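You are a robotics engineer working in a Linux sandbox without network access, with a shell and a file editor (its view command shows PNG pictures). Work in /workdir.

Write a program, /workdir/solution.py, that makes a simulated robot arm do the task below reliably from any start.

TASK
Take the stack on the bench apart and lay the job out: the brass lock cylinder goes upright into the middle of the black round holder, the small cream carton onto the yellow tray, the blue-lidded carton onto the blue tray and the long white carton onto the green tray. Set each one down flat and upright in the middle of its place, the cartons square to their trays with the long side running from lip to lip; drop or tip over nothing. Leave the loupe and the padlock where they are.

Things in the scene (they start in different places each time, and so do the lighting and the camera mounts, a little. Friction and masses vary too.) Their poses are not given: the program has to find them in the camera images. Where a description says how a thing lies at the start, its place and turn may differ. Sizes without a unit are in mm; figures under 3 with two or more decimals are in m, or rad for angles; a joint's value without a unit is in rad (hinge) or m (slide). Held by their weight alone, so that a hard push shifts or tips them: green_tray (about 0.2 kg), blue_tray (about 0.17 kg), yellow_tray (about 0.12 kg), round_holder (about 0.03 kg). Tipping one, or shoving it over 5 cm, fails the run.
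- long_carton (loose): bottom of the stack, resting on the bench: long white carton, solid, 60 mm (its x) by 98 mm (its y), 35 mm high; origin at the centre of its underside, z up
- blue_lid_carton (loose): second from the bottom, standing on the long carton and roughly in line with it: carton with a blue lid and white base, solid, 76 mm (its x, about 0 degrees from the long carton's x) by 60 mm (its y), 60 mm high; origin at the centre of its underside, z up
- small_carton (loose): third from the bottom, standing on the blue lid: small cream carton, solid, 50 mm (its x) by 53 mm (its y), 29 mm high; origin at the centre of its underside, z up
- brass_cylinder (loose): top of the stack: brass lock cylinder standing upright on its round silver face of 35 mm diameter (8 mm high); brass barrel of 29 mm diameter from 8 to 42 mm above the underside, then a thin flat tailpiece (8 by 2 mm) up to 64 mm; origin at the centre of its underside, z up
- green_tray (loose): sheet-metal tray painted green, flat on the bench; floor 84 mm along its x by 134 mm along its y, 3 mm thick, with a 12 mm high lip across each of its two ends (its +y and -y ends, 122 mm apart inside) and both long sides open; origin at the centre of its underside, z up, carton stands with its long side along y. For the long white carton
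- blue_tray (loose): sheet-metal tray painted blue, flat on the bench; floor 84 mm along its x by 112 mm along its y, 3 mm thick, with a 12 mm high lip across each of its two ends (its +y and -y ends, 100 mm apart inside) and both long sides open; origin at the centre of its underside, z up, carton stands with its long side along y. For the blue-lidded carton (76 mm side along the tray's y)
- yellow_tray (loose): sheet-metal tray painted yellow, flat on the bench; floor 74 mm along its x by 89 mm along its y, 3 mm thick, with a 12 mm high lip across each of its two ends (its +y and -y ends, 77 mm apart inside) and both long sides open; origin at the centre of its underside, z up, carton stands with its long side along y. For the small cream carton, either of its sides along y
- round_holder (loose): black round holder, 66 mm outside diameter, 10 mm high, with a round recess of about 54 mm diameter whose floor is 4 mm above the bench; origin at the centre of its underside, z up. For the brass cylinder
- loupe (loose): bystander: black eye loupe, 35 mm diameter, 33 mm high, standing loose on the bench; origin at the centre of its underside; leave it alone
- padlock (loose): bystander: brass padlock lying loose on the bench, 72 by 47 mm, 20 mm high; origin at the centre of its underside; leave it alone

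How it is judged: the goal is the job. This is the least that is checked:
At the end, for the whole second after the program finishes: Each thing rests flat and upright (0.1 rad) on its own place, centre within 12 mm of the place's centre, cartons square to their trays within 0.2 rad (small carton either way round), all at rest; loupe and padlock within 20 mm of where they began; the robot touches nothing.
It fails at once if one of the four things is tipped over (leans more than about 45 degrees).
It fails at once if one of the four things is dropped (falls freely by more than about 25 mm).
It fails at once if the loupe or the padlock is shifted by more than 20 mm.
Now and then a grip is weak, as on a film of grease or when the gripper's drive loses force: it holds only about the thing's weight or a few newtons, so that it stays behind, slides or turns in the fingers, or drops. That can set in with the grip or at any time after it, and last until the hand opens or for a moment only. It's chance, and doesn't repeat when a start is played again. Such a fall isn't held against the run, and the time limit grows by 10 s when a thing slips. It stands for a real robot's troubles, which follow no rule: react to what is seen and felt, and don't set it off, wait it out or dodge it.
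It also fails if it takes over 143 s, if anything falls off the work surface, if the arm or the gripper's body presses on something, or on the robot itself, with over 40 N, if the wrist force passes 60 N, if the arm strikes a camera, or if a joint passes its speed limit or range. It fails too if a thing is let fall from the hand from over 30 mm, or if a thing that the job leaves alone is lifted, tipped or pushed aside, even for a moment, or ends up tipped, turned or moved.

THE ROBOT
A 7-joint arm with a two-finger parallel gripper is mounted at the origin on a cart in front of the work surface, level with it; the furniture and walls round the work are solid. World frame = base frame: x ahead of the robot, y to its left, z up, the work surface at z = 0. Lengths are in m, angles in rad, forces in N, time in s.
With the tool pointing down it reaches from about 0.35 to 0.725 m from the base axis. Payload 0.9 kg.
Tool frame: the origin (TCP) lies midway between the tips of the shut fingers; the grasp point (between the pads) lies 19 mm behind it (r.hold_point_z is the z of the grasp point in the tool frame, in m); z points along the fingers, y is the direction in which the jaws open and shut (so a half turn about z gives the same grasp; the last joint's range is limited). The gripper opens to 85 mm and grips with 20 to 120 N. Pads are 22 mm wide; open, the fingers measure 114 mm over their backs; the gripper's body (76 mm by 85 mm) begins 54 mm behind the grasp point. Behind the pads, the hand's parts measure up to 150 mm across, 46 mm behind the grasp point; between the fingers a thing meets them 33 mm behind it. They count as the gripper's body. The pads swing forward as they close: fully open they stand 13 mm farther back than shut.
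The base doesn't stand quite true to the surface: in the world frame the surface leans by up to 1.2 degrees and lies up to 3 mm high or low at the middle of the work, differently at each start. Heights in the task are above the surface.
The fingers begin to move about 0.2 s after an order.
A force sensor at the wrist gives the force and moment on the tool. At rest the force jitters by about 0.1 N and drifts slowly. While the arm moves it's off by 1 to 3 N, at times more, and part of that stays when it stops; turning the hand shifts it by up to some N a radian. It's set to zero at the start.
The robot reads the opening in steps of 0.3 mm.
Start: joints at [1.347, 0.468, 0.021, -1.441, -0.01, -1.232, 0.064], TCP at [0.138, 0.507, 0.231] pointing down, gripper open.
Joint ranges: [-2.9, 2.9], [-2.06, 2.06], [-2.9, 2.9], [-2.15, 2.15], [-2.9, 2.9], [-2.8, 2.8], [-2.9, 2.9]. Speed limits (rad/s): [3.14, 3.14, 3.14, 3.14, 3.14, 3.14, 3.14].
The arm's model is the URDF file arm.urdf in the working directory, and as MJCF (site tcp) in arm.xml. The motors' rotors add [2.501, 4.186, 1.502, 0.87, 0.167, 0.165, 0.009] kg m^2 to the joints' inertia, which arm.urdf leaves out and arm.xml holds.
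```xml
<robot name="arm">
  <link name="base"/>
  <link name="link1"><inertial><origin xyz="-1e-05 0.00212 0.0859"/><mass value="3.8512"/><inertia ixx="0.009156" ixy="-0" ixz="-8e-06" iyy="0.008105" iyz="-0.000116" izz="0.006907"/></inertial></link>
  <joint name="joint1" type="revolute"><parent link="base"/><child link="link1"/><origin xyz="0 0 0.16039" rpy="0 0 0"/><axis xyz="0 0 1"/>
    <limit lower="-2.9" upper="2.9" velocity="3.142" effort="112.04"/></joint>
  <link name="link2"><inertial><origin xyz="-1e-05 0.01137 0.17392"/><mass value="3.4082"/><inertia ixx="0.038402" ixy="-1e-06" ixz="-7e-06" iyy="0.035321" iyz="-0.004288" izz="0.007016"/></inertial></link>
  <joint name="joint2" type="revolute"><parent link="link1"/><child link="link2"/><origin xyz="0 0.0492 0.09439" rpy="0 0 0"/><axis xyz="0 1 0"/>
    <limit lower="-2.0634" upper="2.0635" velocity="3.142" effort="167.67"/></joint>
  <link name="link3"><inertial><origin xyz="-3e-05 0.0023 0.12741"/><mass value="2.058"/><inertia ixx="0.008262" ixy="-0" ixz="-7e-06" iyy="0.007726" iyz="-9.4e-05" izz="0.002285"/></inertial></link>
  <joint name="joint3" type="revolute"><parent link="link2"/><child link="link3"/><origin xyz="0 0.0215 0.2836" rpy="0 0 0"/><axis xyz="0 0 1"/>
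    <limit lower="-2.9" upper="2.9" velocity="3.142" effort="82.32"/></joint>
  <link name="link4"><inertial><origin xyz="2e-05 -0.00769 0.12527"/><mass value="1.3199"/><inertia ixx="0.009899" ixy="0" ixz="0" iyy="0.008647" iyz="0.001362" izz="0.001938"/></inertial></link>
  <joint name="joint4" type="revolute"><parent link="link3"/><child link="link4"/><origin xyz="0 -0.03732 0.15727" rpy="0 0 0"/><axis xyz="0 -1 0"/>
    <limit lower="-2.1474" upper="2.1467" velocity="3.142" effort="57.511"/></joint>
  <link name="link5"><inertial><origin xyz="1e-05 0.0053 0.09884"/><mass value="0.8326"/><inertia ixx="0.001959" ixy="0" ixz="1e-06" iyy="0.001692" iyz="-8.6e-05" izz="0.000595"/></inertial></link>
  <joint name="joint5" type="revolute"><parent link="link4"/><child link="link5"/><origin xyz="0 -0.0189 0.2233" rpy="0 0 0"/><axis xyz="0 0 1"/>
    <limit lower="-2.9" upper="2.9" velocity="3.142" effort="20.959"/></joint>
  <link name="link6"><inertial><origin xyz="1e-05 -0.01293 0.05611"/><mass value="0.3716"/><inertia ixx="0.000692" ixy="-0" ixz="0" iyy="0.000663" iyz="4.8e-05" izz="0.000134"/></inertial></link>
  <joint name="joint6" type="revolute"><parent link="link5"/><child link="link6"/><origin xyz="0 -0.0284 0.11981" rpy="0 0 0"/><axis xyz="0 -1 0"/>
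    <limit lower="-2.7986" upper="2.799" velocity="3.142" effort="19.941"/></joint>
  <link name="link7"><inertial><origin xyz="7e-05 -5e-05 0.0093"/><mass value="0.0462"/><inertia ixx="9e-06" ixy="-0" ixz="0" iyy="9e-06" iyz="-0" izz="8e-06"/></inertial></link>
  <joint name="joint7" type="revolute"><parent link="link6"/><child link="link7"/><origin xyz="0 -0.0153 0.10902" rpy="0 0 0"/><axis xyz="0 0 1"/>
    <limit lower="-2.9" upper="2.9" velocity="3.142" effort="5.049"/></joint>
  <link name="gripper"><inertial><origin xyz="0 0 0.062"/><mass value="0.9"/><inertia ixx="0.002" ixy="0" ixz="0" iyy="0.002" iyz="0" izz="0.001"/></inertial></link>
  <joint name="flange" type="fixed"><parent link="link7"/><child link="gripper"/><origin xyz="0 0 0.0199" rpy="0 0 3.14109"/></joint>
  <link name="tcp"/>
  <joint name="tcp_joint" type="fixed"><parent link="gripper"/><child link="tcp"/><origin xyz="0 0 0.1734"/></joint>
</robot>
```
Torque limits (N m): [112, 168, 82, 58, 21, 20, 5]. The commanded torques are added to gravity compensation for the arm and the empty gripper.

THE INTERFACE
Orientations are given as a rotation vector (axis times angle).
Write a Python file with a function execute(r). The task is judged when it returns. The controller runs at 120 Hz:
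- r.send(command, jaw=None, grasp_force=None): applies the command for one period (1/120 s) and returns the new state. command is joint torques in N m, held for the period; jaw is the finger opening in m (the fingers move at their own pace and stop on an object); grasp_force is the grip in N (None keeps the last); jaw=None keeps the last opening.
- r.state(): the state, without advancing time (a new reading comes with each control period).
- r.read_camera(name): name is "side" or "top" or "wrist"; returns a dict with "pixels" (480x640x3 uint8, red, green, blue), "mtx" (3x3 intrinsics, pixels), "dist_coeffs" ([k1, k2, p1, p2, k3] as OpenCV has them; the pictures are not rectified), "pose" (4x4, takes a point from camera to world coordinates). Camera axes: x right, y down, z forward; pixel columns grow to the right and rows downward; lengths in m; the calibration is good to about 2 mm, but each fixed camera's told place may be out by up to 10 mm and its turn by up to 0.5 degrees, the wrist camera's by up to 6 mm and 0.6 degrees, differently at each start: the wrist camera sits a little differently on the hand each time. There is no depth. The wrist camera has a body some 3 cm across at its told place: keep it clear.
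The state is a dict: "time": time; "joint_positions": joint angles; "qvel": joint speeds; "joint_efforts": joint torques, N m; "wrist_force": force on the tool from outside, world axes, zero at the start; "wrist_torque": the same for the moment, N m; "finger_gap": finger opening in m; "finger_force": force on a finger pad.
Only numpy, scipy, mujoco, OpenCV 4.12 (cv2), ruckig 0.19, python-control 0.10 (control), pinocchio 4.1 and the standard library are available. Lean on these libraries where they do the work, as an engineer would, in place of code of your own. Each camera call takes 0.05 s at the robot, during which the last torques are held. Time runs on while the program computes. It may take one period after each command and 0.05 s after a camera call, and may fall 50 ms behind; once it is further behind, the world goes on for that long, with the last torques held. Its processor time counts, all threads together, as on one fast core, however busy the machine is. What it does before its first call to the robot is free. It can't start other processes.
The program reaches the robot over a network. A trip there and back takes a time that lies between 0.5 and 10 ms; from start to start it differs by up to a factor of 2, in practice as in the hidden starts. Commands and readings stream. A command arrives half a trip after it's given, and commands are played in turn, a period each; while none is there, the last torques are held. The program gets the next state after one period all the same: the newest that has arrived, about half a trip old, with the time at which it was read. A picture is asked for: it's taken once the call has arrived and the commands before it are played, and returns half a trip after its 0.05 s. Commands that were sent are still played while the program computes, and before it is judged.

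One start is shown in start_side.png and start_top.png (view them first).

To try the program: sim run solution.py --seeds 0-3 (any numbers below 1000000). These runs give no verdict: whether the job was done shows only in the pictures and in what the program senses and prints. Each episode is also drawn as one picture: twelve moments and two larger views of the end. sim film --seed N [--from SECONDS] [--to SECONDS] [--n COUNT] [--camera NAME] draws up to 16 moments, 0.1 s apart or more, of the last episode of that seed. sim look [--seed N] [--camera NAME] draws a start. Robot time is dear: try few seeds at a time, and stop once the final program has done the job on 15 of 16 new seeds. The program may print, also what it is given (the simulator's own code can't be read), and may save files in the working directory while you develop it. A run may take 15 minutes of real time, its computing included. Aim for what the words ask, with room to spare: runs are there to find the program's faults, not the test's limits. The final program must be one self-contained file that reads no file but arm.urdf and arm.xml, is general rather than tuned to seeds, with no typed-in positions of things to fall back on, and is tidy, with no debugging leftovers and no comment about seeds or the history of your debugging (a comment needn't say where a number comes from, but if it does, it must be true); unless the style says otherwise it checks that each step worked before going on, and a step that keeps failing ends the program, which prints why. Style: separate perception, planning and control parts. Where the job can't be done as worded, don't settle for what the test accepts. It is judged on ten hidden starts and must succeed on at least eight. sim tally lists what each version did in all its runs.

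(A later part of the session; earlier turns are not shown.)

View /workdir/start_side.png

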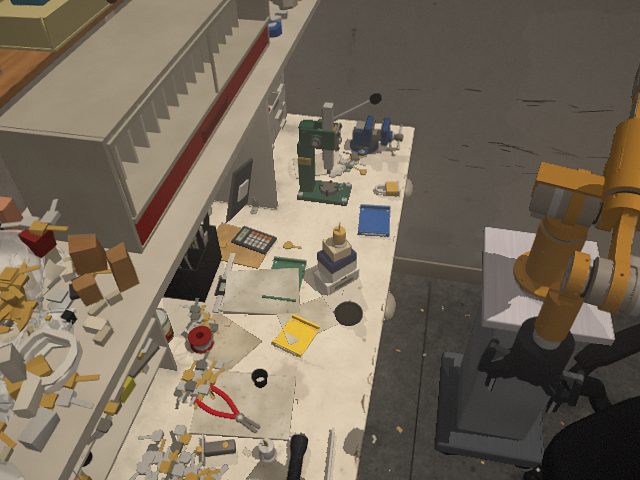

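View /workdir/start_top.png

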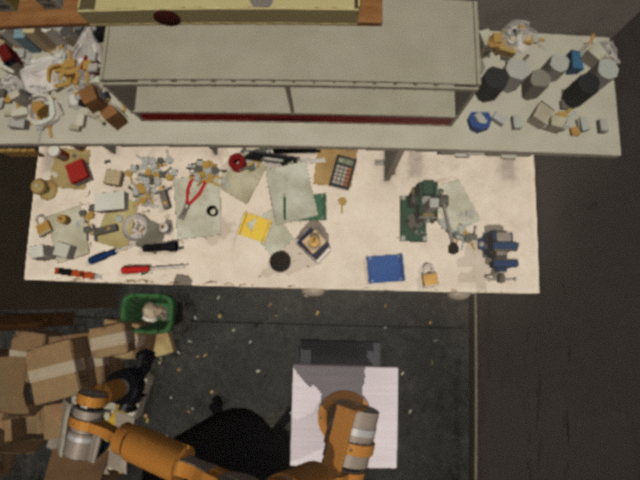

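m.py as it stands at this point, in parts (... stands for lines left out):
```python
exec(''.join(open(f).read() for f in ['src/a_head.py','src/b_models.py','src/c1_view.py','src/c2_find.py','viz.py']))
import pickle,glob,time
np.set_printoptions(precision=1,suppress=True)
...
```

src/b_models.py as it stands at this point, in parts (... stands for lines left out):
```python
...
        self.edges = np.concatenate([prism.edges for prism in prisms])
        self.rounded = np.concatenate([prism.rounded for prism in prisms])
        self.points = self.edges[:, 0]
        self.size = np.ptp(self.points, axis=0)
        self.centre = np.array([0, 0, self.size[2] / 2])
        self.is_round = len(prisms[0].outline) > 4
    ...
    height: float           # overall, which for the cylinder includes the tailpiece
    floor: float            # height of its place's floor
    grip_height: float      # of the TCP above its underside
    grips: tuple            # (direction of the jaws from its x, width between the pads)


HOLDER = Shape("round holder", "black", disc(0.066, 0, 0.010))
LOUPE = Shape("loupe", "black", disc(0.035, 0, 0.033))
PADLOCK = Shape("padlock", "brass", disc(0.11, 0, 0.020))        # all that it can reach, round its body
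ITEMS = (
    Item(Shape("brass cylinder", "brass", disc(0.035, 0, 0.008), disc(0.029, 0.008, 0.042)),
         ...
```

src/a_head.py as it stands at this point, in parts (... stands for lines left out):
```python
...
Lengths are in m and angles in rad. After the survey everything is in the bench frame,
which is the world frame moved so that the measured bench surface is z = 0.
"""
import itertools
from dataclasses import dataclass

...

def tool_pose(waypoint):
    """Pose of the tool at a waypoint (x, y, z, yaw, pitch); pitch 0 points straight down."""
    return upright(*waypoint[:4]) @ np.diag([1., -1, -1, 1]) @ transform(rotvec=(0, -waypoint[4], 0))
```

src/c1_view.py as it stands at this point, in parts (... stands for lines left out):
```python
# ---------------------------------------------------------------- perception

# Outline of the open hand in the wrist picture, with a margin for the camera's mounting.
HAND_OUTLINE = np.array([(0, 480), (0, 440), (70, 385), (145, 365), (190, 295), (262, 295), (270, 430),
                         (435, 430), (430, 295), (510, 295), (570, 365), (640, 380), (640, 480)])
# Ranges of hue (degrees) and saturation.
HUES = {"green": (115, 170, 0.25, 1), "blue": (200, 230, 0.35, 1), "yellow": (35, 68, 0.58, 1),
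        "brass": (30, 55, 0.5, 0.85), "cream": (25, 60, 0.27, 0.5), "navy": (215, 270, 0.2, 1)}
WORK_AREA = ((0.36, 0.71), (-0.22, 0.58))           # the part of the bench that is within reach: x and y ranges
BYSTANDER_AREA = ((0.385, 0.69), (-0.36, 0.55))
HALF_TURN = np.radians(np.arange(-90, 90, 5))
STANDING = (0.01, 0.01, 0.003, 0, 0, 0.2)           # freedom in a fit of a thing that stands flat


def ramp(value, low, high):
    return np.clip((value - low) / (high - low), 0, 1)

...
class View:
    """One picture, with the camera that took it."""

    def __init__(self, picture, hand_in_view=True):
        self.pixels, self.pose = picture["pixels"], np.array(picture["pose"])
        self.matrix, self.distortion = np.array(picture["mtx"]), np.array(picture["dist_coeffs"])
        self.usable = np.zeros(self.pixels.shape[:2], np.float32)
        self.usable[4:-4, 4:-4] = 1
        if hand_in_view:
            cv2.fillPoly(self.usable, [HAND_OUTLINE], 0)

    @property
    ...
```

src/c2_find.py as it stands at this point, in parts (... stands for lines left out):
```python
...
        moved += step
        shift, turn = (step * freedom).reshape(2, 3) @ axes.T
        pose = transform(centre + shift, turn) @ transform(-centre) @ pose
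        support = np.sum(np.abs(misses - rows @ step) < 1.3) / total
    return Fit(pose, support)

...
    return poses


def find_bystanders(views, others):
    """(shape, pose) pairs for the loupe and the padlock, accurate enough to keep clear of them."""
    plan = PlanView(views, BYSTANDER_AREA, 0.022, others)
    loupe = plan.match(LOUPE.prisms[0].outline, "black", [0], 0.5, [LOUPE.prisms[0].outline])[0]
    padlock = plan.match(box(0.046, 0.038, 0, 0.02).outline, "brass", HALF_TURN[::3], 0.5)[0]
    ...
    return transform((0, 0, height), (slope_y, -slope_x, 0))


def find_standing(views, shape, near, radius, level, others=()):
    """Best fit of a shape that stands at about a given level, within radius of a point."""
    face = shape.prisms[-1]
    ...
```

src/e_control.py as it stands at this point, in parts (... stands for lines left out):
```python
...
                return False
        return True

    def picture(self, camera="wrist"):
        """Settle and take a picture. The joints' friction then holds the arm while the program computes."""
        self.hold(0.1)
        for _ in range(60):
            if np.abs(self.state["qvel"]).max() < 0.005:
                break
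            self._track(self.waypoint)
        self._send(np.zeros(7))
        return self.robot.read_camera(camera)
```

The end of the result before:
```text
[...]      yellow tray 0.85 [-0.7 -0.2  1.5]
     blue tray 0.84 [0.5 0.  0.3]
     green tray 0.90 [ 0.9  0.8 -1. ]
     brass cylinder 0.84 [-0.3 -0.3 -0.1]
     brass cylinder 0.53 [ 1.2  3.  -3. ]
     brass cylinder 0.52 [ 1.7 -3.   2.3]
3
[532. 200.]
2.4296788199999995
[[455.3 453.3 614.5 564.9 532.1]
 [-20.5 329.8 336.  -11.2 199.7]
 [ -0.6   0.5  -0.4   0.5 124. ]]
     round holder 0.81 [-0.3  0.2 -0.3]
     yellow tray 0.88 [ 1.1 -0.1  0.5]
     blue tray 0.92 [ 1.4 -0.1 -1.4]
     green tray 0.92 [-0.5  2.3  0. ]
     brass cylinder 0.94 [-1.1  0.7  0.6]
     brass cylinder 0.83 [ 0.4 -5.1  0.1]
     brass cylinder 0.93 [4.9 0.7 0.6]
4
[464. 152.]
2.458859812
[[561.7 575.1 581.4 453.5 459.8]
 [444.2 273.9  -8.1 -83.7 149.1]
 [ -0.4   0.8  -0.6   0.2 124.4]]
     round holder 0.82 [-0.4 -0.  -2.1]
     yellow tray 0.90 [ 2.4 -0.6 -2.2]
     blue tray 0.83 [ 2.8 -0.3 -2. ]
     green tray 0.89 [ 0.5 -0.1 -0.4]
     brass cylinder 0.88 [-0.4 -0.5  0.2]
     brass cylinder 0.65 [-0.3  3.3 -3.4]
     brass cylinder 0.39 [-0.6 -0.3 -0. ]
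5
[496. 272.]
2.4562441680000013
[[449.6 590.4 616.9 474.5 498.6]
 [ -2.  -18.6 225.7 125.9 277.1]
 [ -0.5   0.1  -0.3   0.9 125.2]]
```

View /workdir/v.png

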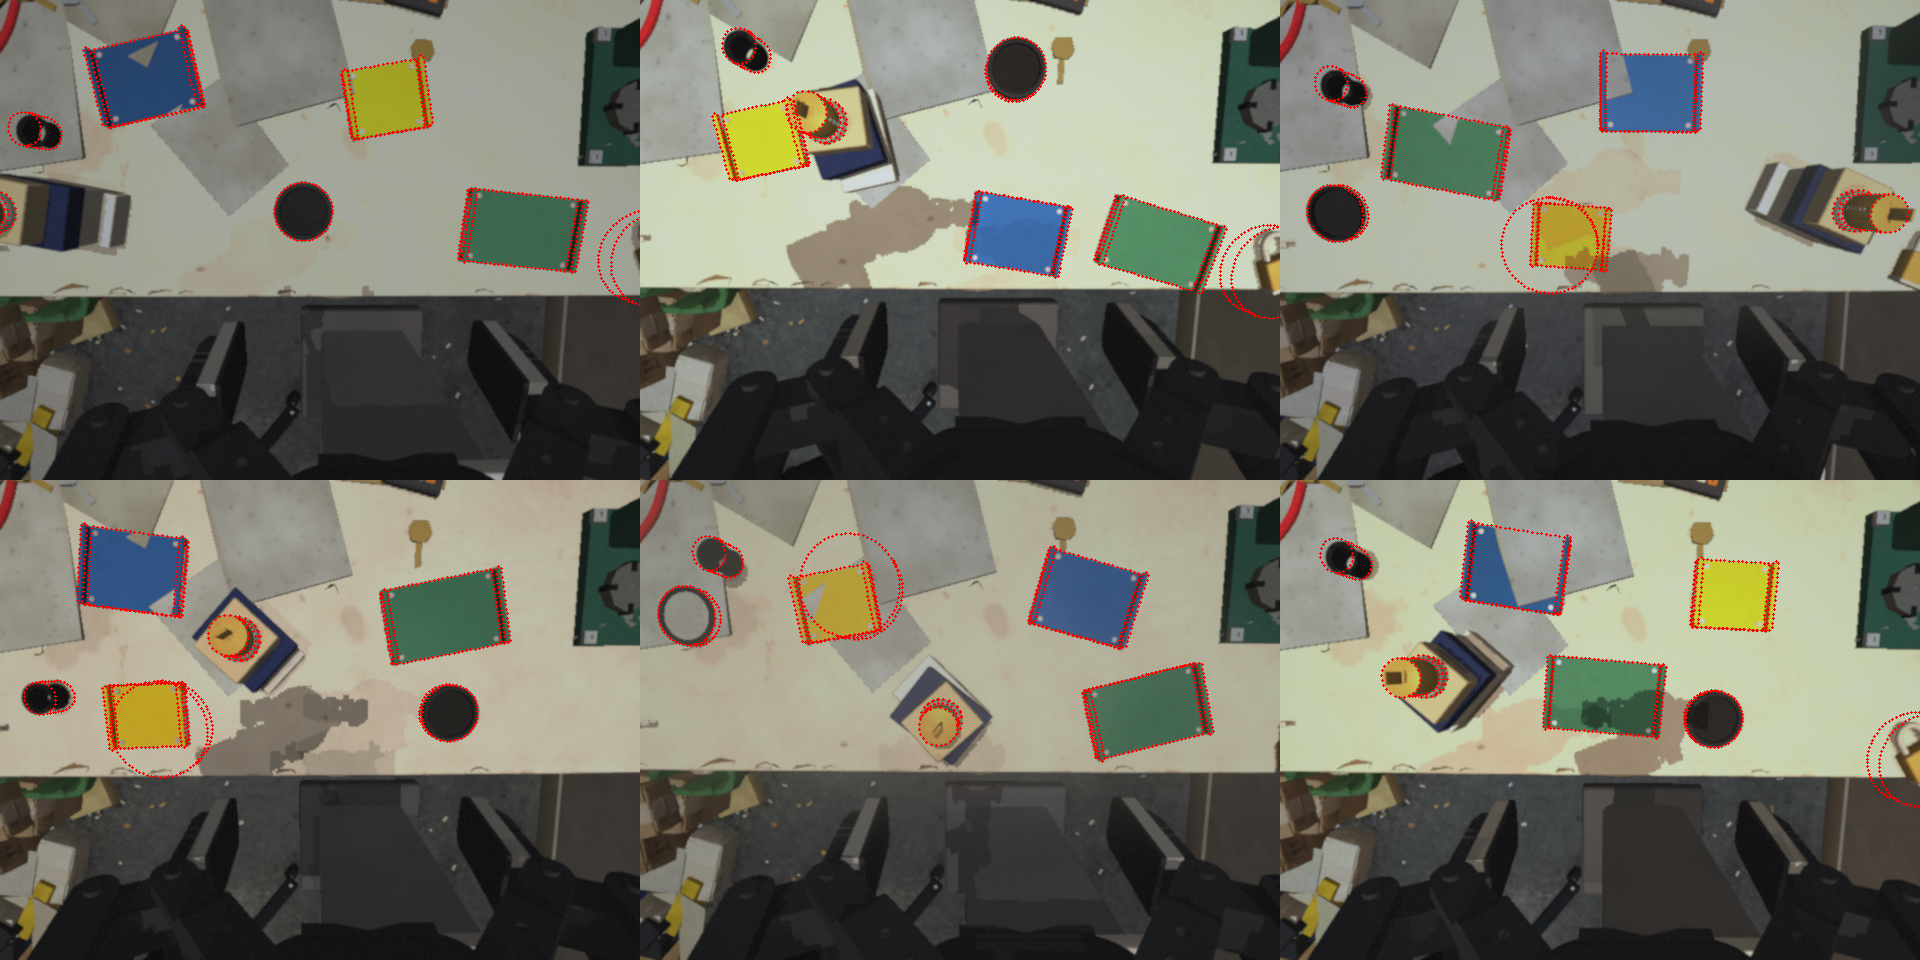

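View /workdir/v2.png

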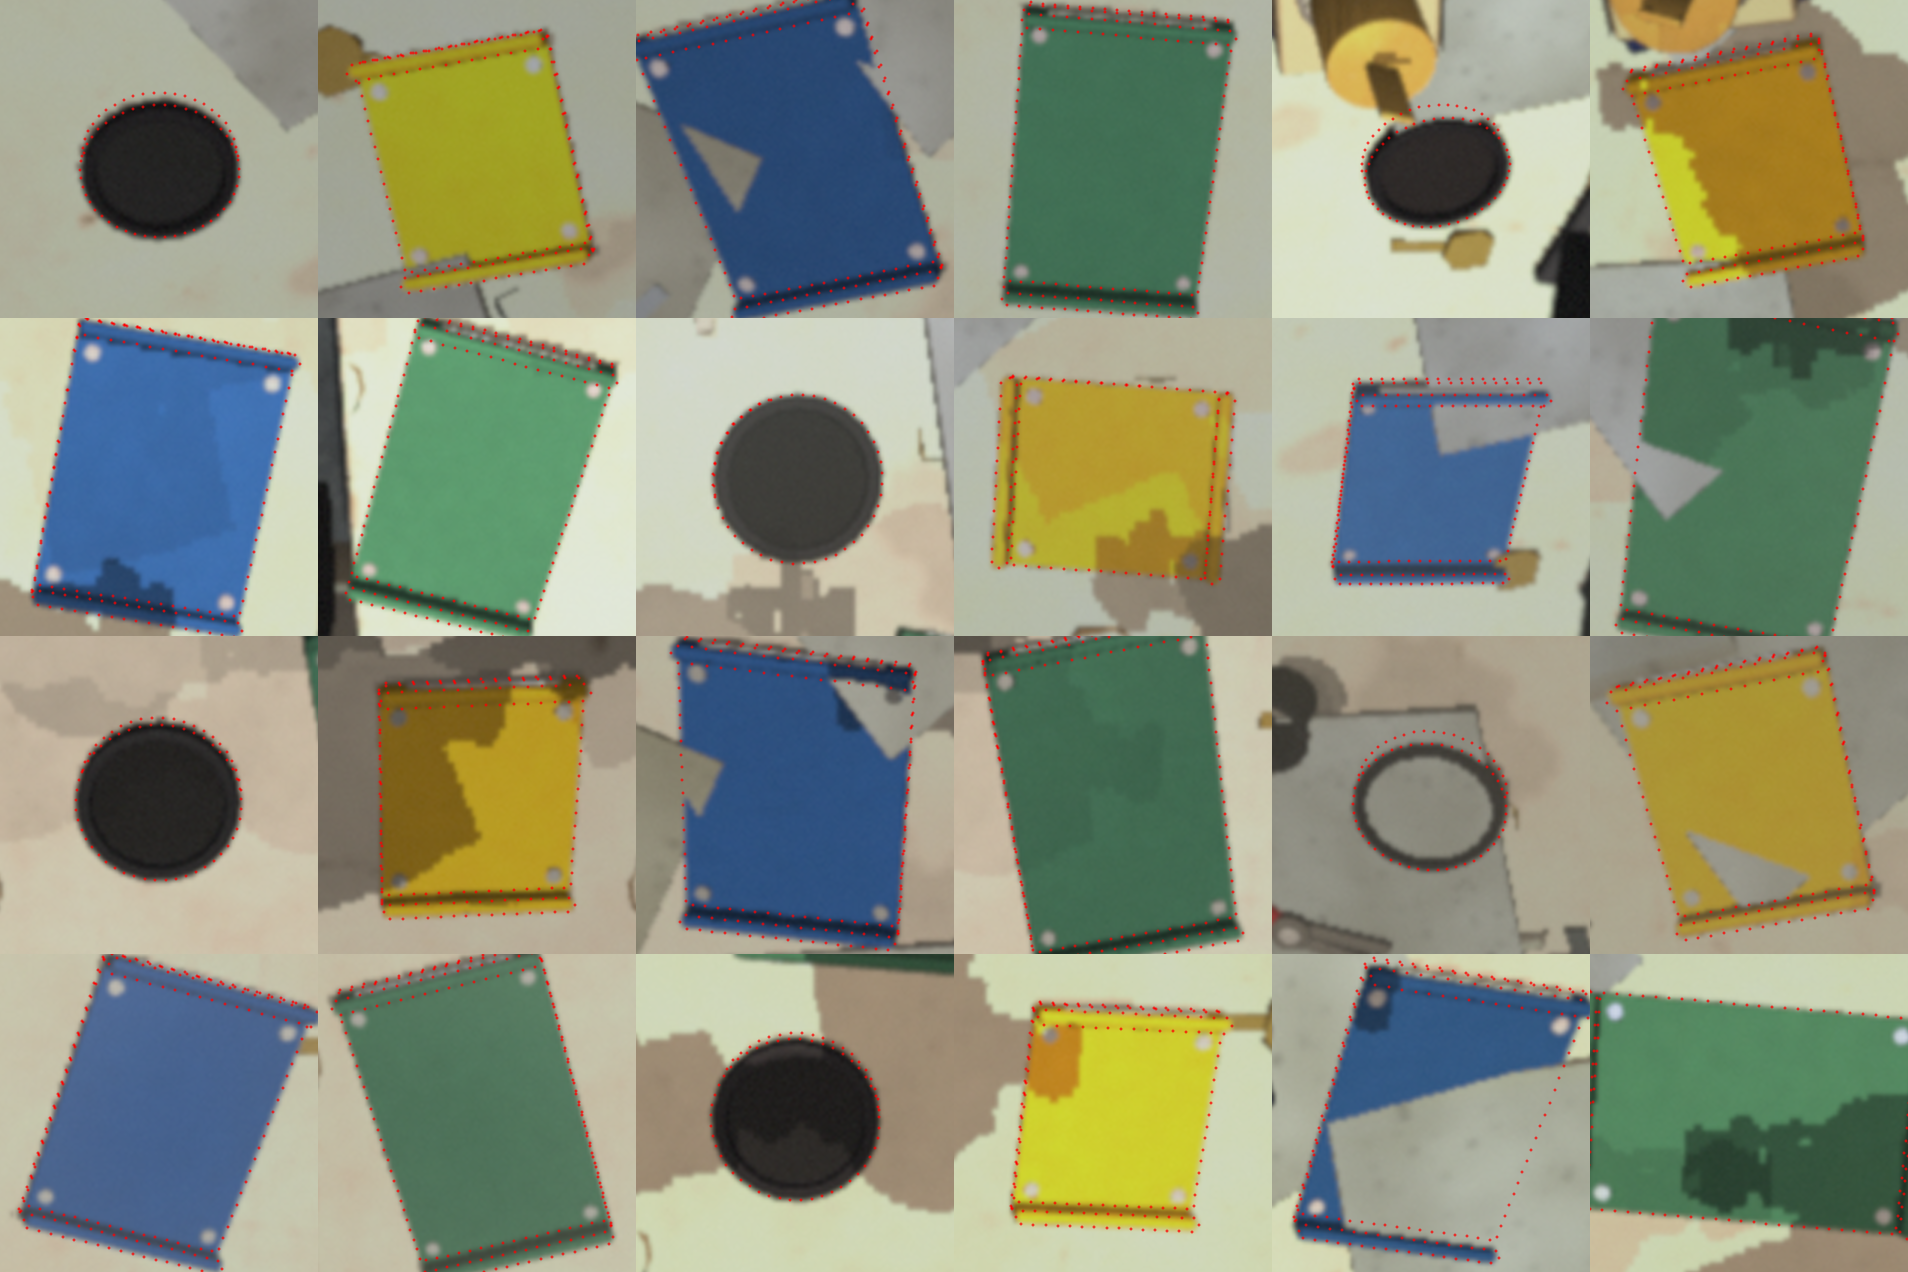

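```bash
cd /workdir; python - <<'E'
def sub(f,*pairs):
    s=open(f).read()
    for a,b in pairs:
        assert a in s,a; s=s.replace(a,b,1)
    open(f,'w').write(s)
sub('src/b_models.py',('self.size = np.ptp(self.points, axis=0)','self.size = self.points.max(0) * (2, 2, 1)'),('disc(0.066, 0, 0.010)','disc(0.066, 0.003, 0.010)'),
('''width between the pads)
''','''width between the pads)

    @functools.cached_property
    def hull(self):
        return Shape(self.shape.name, None, Prism(self.shape.prisms[0].outline, 0, self.height))
'''))
sub('src/a_head.py',('import itertools','import functools\nimport itertools'),
('''    return upright(*waypoint[:4]) @ np.diag([1., -1, -1, 1]) @ transform(rotvec=(0, -waypoint[4], 0))
''','''    return upright(*waypoint[:4]) @ np.diag([1., -1, -1, 1]) @ transform(rotvec=(0, -waypoint[4], 0))


def waypoint_of(pose):
    """The waypoint of a tool pose whose jaws are level."""
    return np.r_[pose[:3, 3], np.arctan2(pose[0, 1], -pose[1, 1]), np.arctan2(-pose[2, 0], -pose[2, 2])]


def raised(waypoint, height):
    return waypoint + np.array([0, 0, height, 0, 0])
'''))
sub('src/c1_view.py',('hand_in_view=True','hand=OPEN_HAND'),('if hand_in_view:','if hand is not None:'),('[HAND_OUTLINE]','[hand]'),
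("# Outline of the open hand in","# Outlines of the open hand and of its body alone in"),('HAND_OUTLINE =','OPEN_HAND ='),('                         (435, 430)','                      (435, 430)'),
('(640, 480)])\n','(640, 480)])\nHAND_BODY = np.array([(0, 480), (0, 430), (640, 430), (640, 480)])\n'),
('stands flat\n','stands flat\nLEANING = (0.01, 0.01, 0.008, 0.2, 0.2, 0.2)        # and of one that may not\nHELD = (0.005, 0.001, 0.01, 0.005, 0.3, 0.005)      # and, in the tool\'s axes, of one between the pads\n'))
sub('src/c2_find.py',('< 1.3) / total','< 0.65 * reach) / total'),
('def find_bystanders(views, others):','def find_bystanders(views, places, others):'),
('    plan = PlanView(views, BYSTANDER_AREA, 0.022, others)','''    covers = [(Shape("cover", None, Prism(1.1 * shape.prisms[0].outline, 0, 0.024)), pose)
              for shape, pose in places.items()]
    plan = PlanView(views, BYSTANDER_AREA, 0.022, others + covers)'''))
sub('src/e_control.py',('''    def picture(self, camera="wrist"):
        """Settle and take a picture. The joints' friction then holds the arm while the program computes."""
''','''    def force_guard(self, limit):
        """A stop condition: the force on the tool has changed by more than the limit."""
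        start = np.array(self.state["wrist_force"])
        return lambda: np.linalg.norm(self.state["wrist_force"] - start) > limit

    def touch_down(self, depth):
        """Creep down, by depth at the most, until something bears the tool up. Returns whether it did."""
        hanging = self.hold(0.15)
        recent = collections.deque([hanging] * 4, maxlen=4)

        def touched():
            recent.append(self.state["wrist_force"][2])
            return np.mean(recent) > hanging + 4

        return not self.move([raised(self.waypoint, -depth)], 0.012, touched)

    def set_jaws(self, opening, force=None, wait=True):
        self.jaw, self.grip_force = opening, force
        if wait:
            self.hold(0.3)
            for _ in range(15):
                before = self.gap
                self.hold(0.1)
                if abs(self.gap - before) < 0.0005:
                    break

    def park(self):
        """Settle and let go: the joints' friction then holds the arm, however long the program computes."""
'''),('''        return self.robot.read_camera(camera)''','''
    def picture(self, camera="wrist"):
        self.park()
        return self.robot.read_camera(camera)'''))
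sub('src/a_head.py',('import functools','import collections\nimport functools'))
E
cat > src/c3_more.py <<'E'
def colour_share(views, shape, pose, others):
    """How well the top part of a shape at some pose shows the shape's colour."""
    face = shape.prisms[-1]
    points = apply(pose, np.c_[0.6 * face.outline, np.full(len(face.outline), face.top - 0.005)])
    colours = np.vstack([sample(view.pixels, view.project(points))[in_sight(view, points, others)]
                         for view in views])
    return colour_likeness(colours[None], shape.colour).mean() if len(colours) else 0.0


def find_fallen(views, shape, area, levels, others):
    """Best fit of a shape that may have come to rest any way up, at any of the levels."""
    quarter = np.pi / 2
    turns = [(0, 0, 0), (quarter, 0, 0)] + ([] if shape.is_round else [(0, quarter, 0)])
    fits = []
    for level, turn in itertools.product(levels, turns):
        lie = transform(rotvec=turn) @ transform(-shape.centre)
        extent = np.abs(lie[:3, :3]) @ shape.size
        outline, height, yaws = box(*extent[:2], 0, 0).outline, extent[2], HALF_TURN[::2]
        if shape.is_round and any(turn):
            outline, height = outline * (0.85, 1), height / 2
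        elif shape.is_round:
            outline, yaws = shape.prisms[-1].outline, [0]
        for x, y, yaw in PlanView(views, area, level + height, others).match(outline, shape.colour, yaws, count=3):
            for flip in (0, np.pi) if any(turn) else (0,):
                guess = upright(x, y, level + extent[2] / 2, yaw + flip) @ lie
                fits.append(fit_edges(views, shape, guess, LEANING, others, reaches=(10, 7, 5, 4, 3, 2)))
    for fit in fits:
        fit.support *= 0.5 + 0.5 * ramp(colour_share(views, shape, fit.pose, others), 0.05, 0.4)
    return max(fits, key=lambda fit: fit.support + 0.05 * fit.pose[2, 2])


def find_in_hand(view, shape, tool, gap, expected):
    """Fit of a held shape, in the tool's frame. It may have slid down or turned between the pads."""
    fingers = Shape("fingers", None, *(part for side in (-1, 1) for part in (
        box(0.026, 0.04, -0.045, 0.001, (0, side * (gap / 2 + 0.019))),
        box(0.042, 0.07, -0.12, -0.045, (0, side * (gap / 2 + 0.025))))))

    def fit_from(slide, turn):
        swing = transform(GRASP_POINT, (0, turn, 0)) @ transform(-GRASP_POINT)
        guess = transform((0, 0, -slide)) @ tool @ swing @ expected
        return fit_edges([view], shape, guess, HELD, [(fingers, tool)], tool[:3, :3], (12, 8, 5, 3))

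    best = fit_from(0, 0)
    if best.support < 0.85:
        slips = itertools.product(np.arange(-0.005, 0.021, 0.005), (0, -0.2, 0.2, -0.45, 0.45))
        rival = max(itertools.starmap(fit_from, slips), key=lambda fit: fit.support)
        if rival.support > best.support + 0.1:
            best = rival
    return Fit(np.linalg.inv(tool) @ best.pose, best.support)


E
cat > src/d_plan.py <<'E'
# ---------------------------------------------------------------- planning

def keep_out(name, x, y, z):
    return Shape(name, None, box(np.ptp(x), np.ptp(y), *z)), transform((np.mean(x), np.mean(y), 0))


# The fixed furniture round the work, as x, y and z ranges.
FURNITURE = [keep_out("bench", (0.37, 0.8), (-0.6, 0.9), (-0.05, 0)),
             keep_out("shelf", (0.68, 0.9), (-0.6, 0.9), (0.40, 0.9)),
             keep_out("back of the bench", (0.74, 0.9), (-0.6, 0.9), (0, 0.4)),
             keep_out("shelf bracket", (0.69, 0.9), (-0.13, -0.09), (0, 0.4)),
             keep_out("press base", (0.52, 0.72), (-0.25, -0.15), (0, 0.03)),
             keep_out("press", (0.55, 0.72), (-0.25, -0.15), (0, 0.32)),
             keep_out("press lever", (0.455, 0.6), (-0.25, -0.205), (0.23, 0.34)),
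             keep_out("vice", (0.38, 0.6), (-0.55, -0.38), (0, 0.15)),
             keep_out("hand tools", (0.37, 0.8), (0.57, 0.9), (0, 0.06))]


def body_spheres(gap, load=None):
    """Spheres (x, y, z, radius in the tool's frame) for the hand, the wrist and a load (item, pose in hand)."""
    tip = -0.013 * (gap / FULL_OPENING) ** 2.5
    spheres = [(0.082, -0.013, -0.143, 0.028), (0.045, 0, -0.15, 0.025), (0, 0, -0.115, 0.055),
               (0, 0, -0.17, 0.045), (0, 0, -0.24, 0.04), (0, 0, -0.302, 0.05), (0, 0, -0.33, 0.04)]
    for side in (-1, 1):
        spheres += [(0, side * (gap / 2 + 0.005), tip - 0.012, 0.012), (0, side * (gap / 2 + 0.01), tip - 0.035, 0.015),
                    (0, side * (gap / 2 + 0.012), -0.068, 0.021), (0, side * 0.048, -0.095, 0.022)]
    if load is not None:
        points = apply(load[1], load[0].hull.points[::4])
        spheres += list(np.c_[points, np.zeros(len(points))])
    return np.array(spheres)


def clearances(waypoints, spheres, obstacles):
    """Least distance of the spheres from each obstacle over some waypoints."""
    centres = np.array([apply(tool_pose(waypoint), spheres[:, :3]) for waypoint in waypoints])
    distances = []
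    for shape, pose in FURNITURE + obstacles:
        local = apply(np.linalg.inv(pose), centres)
        distances.append(min(((local @ prism.normals.T - prism.offsets).max(-1) - spheres[:, 3]).min()
                             for prism in shape.prisms))
    return np.array(distances)


def along_path(path, spacing):
    """Waypoints at about the given spacing along a path."""
    scale = np.array([1, 1, 1, 0.08, 0.3]) / spacing
    return np.vstack([np.linspace(a, b, int(np.linalg.norm((b - a) * scale)) + 2)
                      for a, b in itertools.pairwise(path)])


def travel_time(start, goal):
    return np.linalg.norm((goal - start) / (0.35, 0.35, 0.35, 1.7, 0.8))


@dataclass
class Grasp:
    waypoint: np.ndarray
    width: float
    direction: float        # of the jaws, from the thing's x
    held: np.ndarray        # the thing's pose in the tool's frame once the jaws are shut

    @property
    def opening(self):
        return min(self.width + 0.02, FULL_OPENING)


class Planner:
    """Chooses viewpoints, grasps, set-down poses and routes that are in reach and clear of obstacles."""

    def __init__(self, kinematics):
        self.kinematics = kinematics
        self.bench = np.eye(4)

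    def reachable(self, waypoint):
        azimuth = np.arctan2(waypoint[1], waypoint[0])
        target = self.bench @ tool_pose(waypoint)
        q = self.kinematics.inverse(target, np.array([azimuth, 0.6, 0.02, -1.4, 0, -1.1, azimuth - waypoint[3]]), 8)
        return (np.abs(self.kinematics.forward(q)[0] - target).max() < 1e-3 and q[3] < -0.3 and q[5] < -0.3
                and np.all(np.abs(q) < self.kinematics.model.jnt_range[:, 1] - ([0.02] * 6 + [0.1])))

    @staticmethod
    def _crowding(waypoints, spheres, obstacles):
        """Cost of being close to obstacles, on the scale of seconds of travel."""
        distances = clearances(waypoints, spheres, obstacles)
        return np.inf if distances.min() < -0.004 else 6 * np.sum(np.maximum(1 - distances / 0.03, 0) ** 2)

    @staticmethod
    def _windings(waypoint):
        """The same pose with each whole turn that the last joint may allow."""
        azimuth = np.arctan2(waypoint[1], waypoint[0])
        turns = (waypoint + (0, 0, 0, turn, 0) for turn in (-2 * np.pi, 0, 2 * np.pi))
        return [turned for turned in turns if abs(turned[3] - azimuth) < 2.7]

    def viewpoints(self, start, target, height, obstacles, count):
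        """Waypoints from which the wrist camera sees a point from different sides."""
        spheres, options, chosen = body_spheres(FULL_OPENING), [], []
        for turn, inward, higher in itertools.product(np.linspace(-2.4, 2.4, 13), (0, 0.04), (0, 0.06, 0.12)):
            yaw = np.arctan2(target[1], target[0]) + turn
            back = 0.07 - 0.35 * (height + higher)
            waypoint = np.r_[target - (back * np.cos(yaw) + inward, back * np.sin(yaw), -height - higher), yaw, 0]
            cost = 3 * self._crowding([waypoint], spheres, obstacles) + 10 * inward + 15 * higher + 0.15 * abs(turn)
            options.append((cost, waypoint))
        while len(chosen) < count:
            options.sort(key=lambda option: option[0] + travel_time(start, option[1]))
            start = next((waypoint for cost, waypoint in options if cost < np.inf and self.reachable(waypoint)), None)
            if start is None:
                raise JobError("no clear viewpoint within reach")
            chosen.append(start)
            options = [option for option in options if abs(option[1][3] - start[3]) > 1.0]
        return chosen

    def set_down(self, start, item, grasp, place, obstacles):
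        """(cost, waypoint) that stands the held item in the middle of its place; the cost is infinite if none does."""
        if item.shape.is_round:
            yaws = np.arange(12) * np.pi / 6
        else:
            yaws = yaw_of(place) - grasp.direction + np.array([0, np.pi])    # jaws on the tray's open sides
        spheres, options = body_spheres(grasp.opening), []
        for yaw in yaws:
            target = upright(*place[:2, 3], item.floor, yaw)
            waypoint = waypoint_of(target @ np.linalg.inv(grasp.held))
            waypoint[:3] += target[:3, 3] - apply(tool_pose(waypoint), grasp.held[:3, 3])
            crowding = self._crowding([waypoint, raised(waypoint, 0.04)], spheres, obstacles)
            options += [(crowding + travel_time(start, turned), turned) for turned in self._windings(waypoint)]
        options.sort(key=lambda option: option[0])
        return next((option for option in options if self.reachable(option[1])), (np.inf, None))

    @staticmethod
    def _grasps(item, pose):
        """Grasps with level jaws. The tool takes half of any lean, and the other half on setting down."""
        if item.shape.is_round and lean_of(pose) > 0.05:
            pose = pose @ upright(0, 0, 0, np.arctan2(pose[2, 0], -pose[2, 1]))
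        grips = item.grips
        if lean_of(pose) > 1 and len(grips) == 1 and item.shape.size[1] < FULL_OPENING:
            grips += ((np.pi / 2, item.shape.size[1]),)
        for (direction, width), flip in itertools.product(grips, (0, np.pi)):
            square = upright(0, 0, item.grip_height, direction + flip + np.pi / 2) @ tool_pose(np.zeros(5))
            if abs((pose @ square)[2, 1]) > (0.06 if item.shape.is_round else 0.6):
                continue
            waypoint = waypoint_of(pose @ square)
            squeezed = tool_pose(waypoint) @ np.linalg.inv(square)
            point = apply(pose @ square, GRASP_POINT)
            if lean_of(pose) > 1:
                point = apply(pose, np.array([0, 0, max(item.shape.centre[2], 0.026)]))
                point[2] = max(point[2] + 0.008, apply(pose, item.shape.points)[:, 2].max() - 0.02)
            waypoint[4] /= 2
            waypoint[:3] += point - apply(tool_pose(waypoint), GRASP_POINT)
            yield Grasp(waypoint, width, direction, np.linalg.inv(tool_pose(waypoint)) @ squeezed)

    def grasp(self, start, item, pose, place, obstacles):
        """The grasp that has the most room and the least travel, at picking up and setting down together."""
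        best, best_cost = None, np.inf
        for grasp in self._grasps(item, pose):
            crowding = self._crowding([grasp.waypoint, raised(grasp.waypoint, 0.05)],
                                      body_spheres(grasp.opening), obstacles)
            for waypoint in self._windings(grasp.waypoint):
                cost = crowding + 0.5 * travel_time(start, waypoint)
                if cost < best_cost and self.reachable(waypoint):
                    cost += self.set_down(waypoint, item, grasp, place, obstacles)[0]
                    if cost < best_cost:
                        best, best_cost = replace(grasp, waypoint=waypoint), cost
        if best is None:
            raise JobError(f"no grasp of the {item.shape.name} is clear and within reach")
        return best

    def route(self, start, goal, spheres, obstacles):
        """A short, low path that keeps 25 mm from obstacles, or as far as its ends do."""
        needed = np.minimum(clearances([start, goal], spheres, obstacles) - 0.003, 0.025)
        heights = [start[2], goal[2], *np.arange(min(start[2], goal[2]) + 0.02, 0.32, 0.02)]
        paths = [np.array([start, goal])]
        for height, shares, inward in itertools.product(
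                heights, ((0.3, 0.7), (0, 0.4), (0.6, 1), (0, 0.7), (0.3, 1), (0, 1)), (False, True)):
            corners = start + np.outer(shares, goal - start)
            corners[:, 2] = height
            if inward:
                corners[:, 0] = np.clip(corners[:, 0], 0.44, 0.5)
            paths.append(np.vstack([start, corners, goal]))
        paths.sort(key=lambda path: np.linalg.norm(np.diff(path[:, :3], axis=0), axis=1).sum() + 0.001 * len(path))
        for path in paths:
            if (all(np.all(clearances(along_path(path, step), spheres, obstacles) > needed) for step in (0.08, 0.012))
                    and all(map(self.reachable, along_path(path, 0.1)[1:]))):
                return list(path[1:])
        raise JobError("no clear route for the hand")


E
cat > src/f_job.py <<'E'
# ---------------------------------------------------------------- the job

class Job:
    """Surveys the bench, then moves the items one by one, checking each step and trying again after a slip."""

    SURVEY = np.array([(0.45, 0.42, 0.29, 1.57, -0.26), (0.50, 0.30, 0.29, 1.57, 0.26), (0.48, 0.05, 0.29, 1.57, 0),
                       (0.45, 0.12, 0.29, 0, -0.2), (0.48, 0.05, 0.29, -1.57, -0.1), (0.50, 0.28, 0.29, -1.57, 0.2)])
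    ATTEMPTS = 5
    GRIP_FORCE = 50
    TRUSTED = 0.6           # least support of a fit that is acted on

    def __init__(self, robot):
        self.arm = Arm(robot, KINEMATICS)
        self.planner = Planner(KINEMATICS)
        self.stack = None
        self.places = {}
        self.bystanders = []
        self.poses = {}     # where each item that has been looked at is thought to be

    def say(self, message):
        print(f"{self.arm.time:6.1f} s  {message}")

    def view(self, camera="wrist", hand=OPEN_HAND):
        view = View(self.arm.picture(camera), hand)
        view.pose = np.linalg.inv(self.arm.bench) @ view.pose @ self.mounting
        return view

    def others(self, item):
        """(shape, pose) pairs for all the loose things but one item."""
        unseen = [other for other in ITEMS if other not in self.poses and other is not item]
        seen = [(other.hull, pose) for other, pose in self.poses.items() if other is not item]
        return stack_bounds(self.stack, unseen) + seen + list(self.places.items()) + self.bystanders

    def survey(self):
        """Calibrate the wrist camera, measure the bench surface and find what stands on it."""
        fixed, views = [View(self.arm.picture(name), None) for name in ("top", "side")], []
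        for waypoint in self.SURVEY:
            self.follow([waypoint])
            views.append(View(self.arm.picture()))
        self.mounting, points = calibrate_wrist_camera(views)
        # Most features lie on papers and trays, a few millimetres above the surface.
        rough = level_frame(points[np.abs(points[:, 2]) < 0.02] - (0, 0, 0.004), 0.002)
        for view in views:
            view.pose = view.pose @ self.mounting
        for view in views + fixed:
            view.pose = np.linalg.inv(rough) @ view.pose
        self.stack = find_stack(views + fixed)
        places = find_places(views, self.others(None))
        self.bystanders = find_bystanders(views, places, self.others(None))
        fine = level_frame(np.array([pose[:3, 3] for pose in places.values()]), 0.002)
        self.places = {shape: upright(*pose[:2, 3], 0, yaw_of(pose)) for shape, pose in places.items()}
        self.planner.bench = rough @ fine
        self.arm.adopt_frame(self.planner.bench)

    def follow(self, path):
        if not self.arm.move(path, stop=self.arm.force_guard(22)):
            raise JobError("the hand has met something on its way")

    def travel(self, goal):
        self.arm.park()
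        self.follow(self.planner.route(self.arm.waypoint, goal, body_spheres(FULL_OPENING), self.others(None)))

    def look_at(self, target, height, count):
        self.arm.set_jaws(FULL_OPENING, wait=False)
        self.arm.park()
        views = []
        for waypoint in self.planner.viewpoints(self.arm.waypoint, target, height, self.others(None), count):
            self.travel(waypoint)
            views.append(self.view())
        return views

    def locate(self, item, expected):
        """Find an item whose underside should be near a point; search more widely if it is not there."""
        views = self.look_at(expected + (0, 0, item.shape.size[2]), 0.085, 2)
        fit = find_standing(views, item.shape, expected[:2], 0.03, expected[2], self.others(item))
        loose = fit_edges(views, item.shape, fit.pose, LEANING, self.others(item))
        if lean_of(loose.pose) > 0.07 and loose.support > fit.support + 0.05:
            fit = loose
        if fit.support < self.TRUSTED:
            self.search(item, expected[:2])
        else:
            self.note(item, fit, views)

    def search(self, item, near):
        """Find an item that has fallen, first round a point and then all over the work area."""
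        views = self.look_at(np.r_[near, 0.03], 0.17, 3)
        levels = [0.004] + [other.level + other.height for other in ITEMS if other not in (*self.poses, item)][:1]
        fit = find_fallen(views, item.shape, np.add.outer(near, (-0.16, 0.16)), levels, self.others(item))
        if fit.support < self.TRUSTED:
            for waypoint in self.SURVEY[[5, 3, 2]]:
                self.travel(waypoint)
                views.append(self.view())
            fit = find_fallen(views, item.shape, WORK_AREA, levels[:1], self.others(item))
        if fit.support < self.TRUSTED:
            raise JobError(f"the {item.shape.name} is not to be seen")
        self.note(item, fit, views)

    def note(self, item, fit, views):
        """Remember where an item is, and where its place is now if that is in the same views."""
        self.poses[item] = fit.pose
        place = self.places[item.place]
        if np.linalg.norm(place[:3, 3] - fit.pose[:3, 3]) < 0.08:
            others = [pair for pair in self.others(None) if pair[0] is not item.place]
            refit = fit_edges(views, item.place, place, STANDING, others)
            if refit.support > self.TRUSTED:
                self.places[item.place] = upright(*refit.pose[:2, 3], 0, yaw_of(refit.pose))

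    def is_in_place(self, item):
        pose, place = self.poses[item], self.places[item.place]
        offset = np.linalg.norm(pose[:2, 3] - place[:2, 3])
        skew = 0 if item.shape.is_round else abs(wrap(yaw_of(pose) - yaw_of(place), np.pi / len(item.grips)))
        self.say(f"{item.shape.name}: {offset * 1000:.1f} mm from the middle of the {item.place.name}, "
                 f"{skew:.3f} rad off square, leaning {lean_of(pose):.2f} rad")
        return offset < 0.006 and skew < 0.1 and lean_of(pose) < 0.07 and abs(pose[2, 3] - item.floor) < 0.006

    def above(self, item, waypoint):
        """The waypoint raised until the fingertips are clear of the item."""
        top = apply(self.poses[item], item.hull.points)[:, 2].max()
        return raised(waypoint, max(top + 0.015 - waypoint[2], 0))

    def check_hold(self, item, grasp):
        """Update the item's pose in the hand from a picture; returns how far it has slipped (None if unseen)."""
        fit = find_in_hand(self.view(hand=HAND_BODY), item.shape, self.arm.pose(), self.arm.gap, grasp.held)
        if fit.support < 0.45:
            return None
        slip = np.linalg.norm(apply(fit.pose, item.shape.points) - apply(grasp.held, item.shape.points), axis=1).max()
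        if slip > 0.003:
            grasp.held = fit.pose
        return slip

    def has_lost(self, grasp):
        return self.arm.gap < grasp.width - 0.006

    def lower_and_release(self, item, grasp, waypoint):
        """Lower the item to where it should touch at the waypoint, feel for that, let go and withdraw."""
        if self.arm.move([raised(waypoint, 0.005)], 0.06, self.arm.force_guard(8)):
            if not self.arm.touch_down(0.009):
                self.say(f"{item.shape.name}: no firm touch felt on setting down")
        self.poses[item] = self.arm.pose() @ grasp.held
        self.arm.set_jaws(grasp.opening)
        self.follow([self.above(item, self.arm.waypoint)])

    def pick(self, item, grasp):
        """Grip the item and lift it a little. If that fails it is left where it was, and False is returned."""
        self.arm.set_jaws(grasp.opening, wait=False)
        self.travel(self.above(item, grasp.waypoint))
        if self.arm.move([grasp.waypoint], 0.08, self.arm.force_guard(8)):
            self.arm.set_jaws(0, self.GRIP_FORCE)
        if abs(self.arm.gap - grasp.width) > 0.005:
            self.say(f"{item.shape.name}: the fingers did not close on it as planned")
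            self.arm.set_jaws(grasp.opening)
            self.follow([self.above(item, self.arm.waypoint)])
            return False
        self.follow([raised(grasp.waypoint, 0.013)])
        slip = self.check_hold(item, grasp)
        if self.has_lost(grasp) or slip is None or slip > 0.006:
            self.say(f"{item.shape.name}: did not come up with the hand")
            pose = self.poses[item]
            lift = (self.arm.pose() @ grasp.held)[2, 3] - pose[2, 3]
            self.lower_and_release(item, grasp, raised(self.arm.waypoint, -np.clip(lift, 0.005, 0.013)))
            self.poses[item] = pose
            return False
        return True

    def carry(self, item, grasp):
        """Bring the item over its place. Returns the waypoint at which it will touch, or None if it has fallen."""
        for _ in range(3):
            others = self.others(item)
            cost, goal = self.planner.set_down(self.arm.waypoint, item, grasp, self.places[item.place], others)
            if cost == np.inf:
                raise JobError(f"the {item.shape.name} cannot be set down as it lies in the hand")
            spheres = body_spheres(grasp.width, (item, grasp.held))
            path = self.planner.route(self.arm.waypoint, raised(goal, 0.025), spheres, others)
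            bumped = self.arm.force_guard(22)
            self.arm.move(path, stop=lambda: self.has_lost(grasp) or bumped())
            slip = None if self.has_lost(grasp) else self.check_hold(item, grasp)
            if self.has_lost(grasp):
                return None
            if np.allclose(self.arm.waypoint, path[-1], atol=1e-4) and (slip is None or slip <= 0.003):
                return goal
        raise JobError(f"the {item.shape.name} cannot be brought steadily over its place")

    def transfer(self, item):
        """One attempt to move an item to its place, ending with a look at where it has got to."""
        grasp = self.planner.grasp(self.arm.waypoint, item, self.poses[item], self.places[item.place],
                                   self.others(item))
        if self.pick(item, grasp):
            goal = self.carry(item, grasp)
            if goal is None:
                self.say(f"{item.shape.name}: has slipped out of the hand")
                self.poses[item] = upright(*self.arm.waypoint[:2], 0, 0)
                self.search(item, self.arm.waypoint[:2])
                return
            self.lower_and_release(item, grasp, goal)
        self.locate(item, self.poses[item][:3, 3])

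    def lay_out(self, item):
        self.locate(item, np.r_[self.stack, item.level])
        self.stack = self.poses[item][:2, 3]
        for _ in range(self.ATTEMPTS):
            self.transfer(item)
            if self.is_in_place(item):
                return
        raise JobError(f"the {item.shape.name} is not in its place after {self.ATTEMPTS} attempts")

    def run(self):
        try:
            self.survey()
            for item in ITEMS:
                self.lay_out(item)
            self.say("done: all four things are in their places")
        except JobError as error:
            self.say(f"stopped: {error}")
        self.arm.park()


KINEMATICS = Kinematics()


def execute(r):
    Job(r).run()
E
python - <<'E'
s=open('/workdir/src/b_models.py').read()
s=s.replace('HOLDER = Shape','FULL_OPENING = 0.085\nGRASP_POINT = np.array([0, 0, -0.0187])                          # between the pads, in the tool\'s frame\nHOLDER = Shape',1)
open('/workdir/src/b_models.py','w').write(s)
E
cat > src/z_debug.py <<'E'


import pickle, time as _t, traceback
_REC=dict(calls=[],log=[])
def _wrap(name):
    f=globals()[name]
    def g(*a,**k):
        t=_t.process_time(); out=f(*a,**k); t=_t.process_time()-t
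        vs=a[0] if isinstance(a[0],list) else [a[0]]
        extra=''
        if name=='find_in_hand':
            d=out.pose@np.linalg.inv(a[4]); extra=f'd {(out.pose-a[4])[:3,3]*1e3} rot {cv2.Rodrigues(d[:3,:3])[0].ravel()*57.3} gap {a[3]*1e3:.1f}'
        else: extra=f'{out.pose[:3,3]*1e3} lean {lean_of(out.pose):.2f}'
        print(f'      . {_J.arm.time:.1f} {name} {a[1].name} sup {out.support:.2f} {extra} cpu {t:.2f}')
        _REC['calls'].append(dict(fn=name,t=_J.arm.time,shape=a[1].name,pose=out.pose,support=out.support,args=[x for x in a[2:] if not (isinstance(x,list) and x and isinstance(x[0],tuple))],
           views=[dict(pixels=v.pixels,pose=v.pose,mtx=v.matrix,dist_coeffs=v.distortion) for v in vs],stack=_J.stack,poses={i.shape.name:p for i,p in _J.poses.items()},places={s.name:p for s,p in _J.places.items()},by=[p for s,p in _J.bystanders]))
        return out
    globals()[name]=g
for _n in ('find_standing','find_in_hand','find_fallen'): _wrap(_n)
def _inject(J): pass
def execute(r):
    global _J
    np.set_printoptions(precision=1,suppress=True)
    _J=J=Job(r); arm=J.arm; o=arm._send; td=arm.touch_down; pc=arm.picture; _REC['pics']=[]
    def snd(t): o(t); _REC['log'].append(dict(arm.state,qd=arm.q,wp=arm.waypoint,jaw=arm.jaw))
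    def touch(d):
        z=arm.waypoint[2]; ok=td(d); print(f'      . touch {ok} at {(arm.pose()[2,3]-z+.005)*1e3:.1f} mm'); return ok
    def pic(*a):
        c=pc(*a)
        if len(_REC['pics'])<8: _REC['pics'].append(c)
        return c
    arm._send=snd; arm.touch_down=touch; arm.picture=pic; _inject(J)
    try: J.run()
    except Exception: print(traceback.format_exc())
    finally:
        fn='/workdir/data/r_%d.pkl'%(_t.time_ns()//10**6%10**9); pickle.dump(_REC,open(fn,'wb')); print(fn)
E
cat > build.sh <<'E'
cd /workdir; cat src/a_head.py src/b_models.py src/c1_view.py src/c2_find.py src/c3_more.py src/d_plan.py src/e_control.py src/f_job.py > solution.py; cat solution.py src/z_debug.py > dev.py
E
sh build.sh; python -c "
from solution import *
w=np.array([.5,.1,.2,1,.3]);print(waypoint_of(tool_pose(w)),Planner(KINEMATICS).reachable(w))" && time sim run dev.py --seeds 0-1
```

```text
[0.5 0.1 0.2 1.  0.3] True
seed 0: ran (15.67 s, 2.55 s of it while the program computed)
  peaks (forces smoothed over 0.04 s; joint_speed as a share of its limit): {'wrist_N': 1.22, 'joint_speed': 0.66}
  printed:
          . 14.2 find_standing brass cylinder sup 0.94 [543.  283.9 123.7] lean 0.00 cpu 0.06
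    Traceback (most recent call last):
      File "/workdir/dev.py", line 1144, in execute
        try: J.run()
             ~~~~~^^
      File "/workdir/dev.py", line 1100, in run
        self.lay_out(item)
        ~~~~~~~~~~~~^^^^^^
      File "/workdir/dev.py", line 1091, in lay_out
        self.transfer(item)
        ~~~~~~~~~~~~~^^^^^^
      File "/workdir/dev.py", line 1075, in transfer
        grasp = self.planner.grasp(self.arm.waypoint, item, self.poses[item], self.places[item.place],
      File "/workdir/dev.py", line 697, in grasp
        best, best_cost = replace(grasp, waypoint=waypoint), cost
                          ^^^^^^^
    NameError: name 'replace' is not defined. Did you mean: 'place'?
    
    /workdir/data/r_215134633.pkl
seed 1: ran (15.81 s, 2.72 s of it while the program computed)
  peaks (forces smoothed over 0.04 s; joint_speed as a share of its limit): {'wrist_N': 1.08, 'joint_speed': 0.66}
  printed:
          . 14.4 find_standing brass cylinder sup 0.96 [498.8 201.3 124.4] lean 0.00 cpu 0.06
    Traceback (most recent call last):
      File "/workdir/dev.py", line 1144, in execute
        try: J.run()
             ~~~~~^^
      File "/workdir/dev.py", line 1100, in run
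        self.lay_out(item)
        ~~~~~~~~~~~~^^^^^^
      File "/workdir/dev.py", line 1091, in lay_out
        self.transfer(item)
        ~~~~~~~~~~~~~^^^^^^
      File "/workdir/dev.py", line 1075, in transfer
        grasp = self.planner.grasp(self.arm.waypoint, item, self.poses[item], self.places[item.place],
      File "/workdir/dev.py", line 697, in grasp
        best, best_cost = replace(grasp, waypoint=waypoint), cost
                          ^^^^^^^
    NameError: name 'replace' is not defined. Did you mean: 'place'?
    
    /workdir/data/r_215134805.pkl
seed 0 drawn, picture: /workdir/pics/film_11_0.png
seed 1 drawn, picture: /workdir/pics/film_11_1.png
2 run

real	0m24.854s
user	0m0.025s
sys	0m0.008s
```

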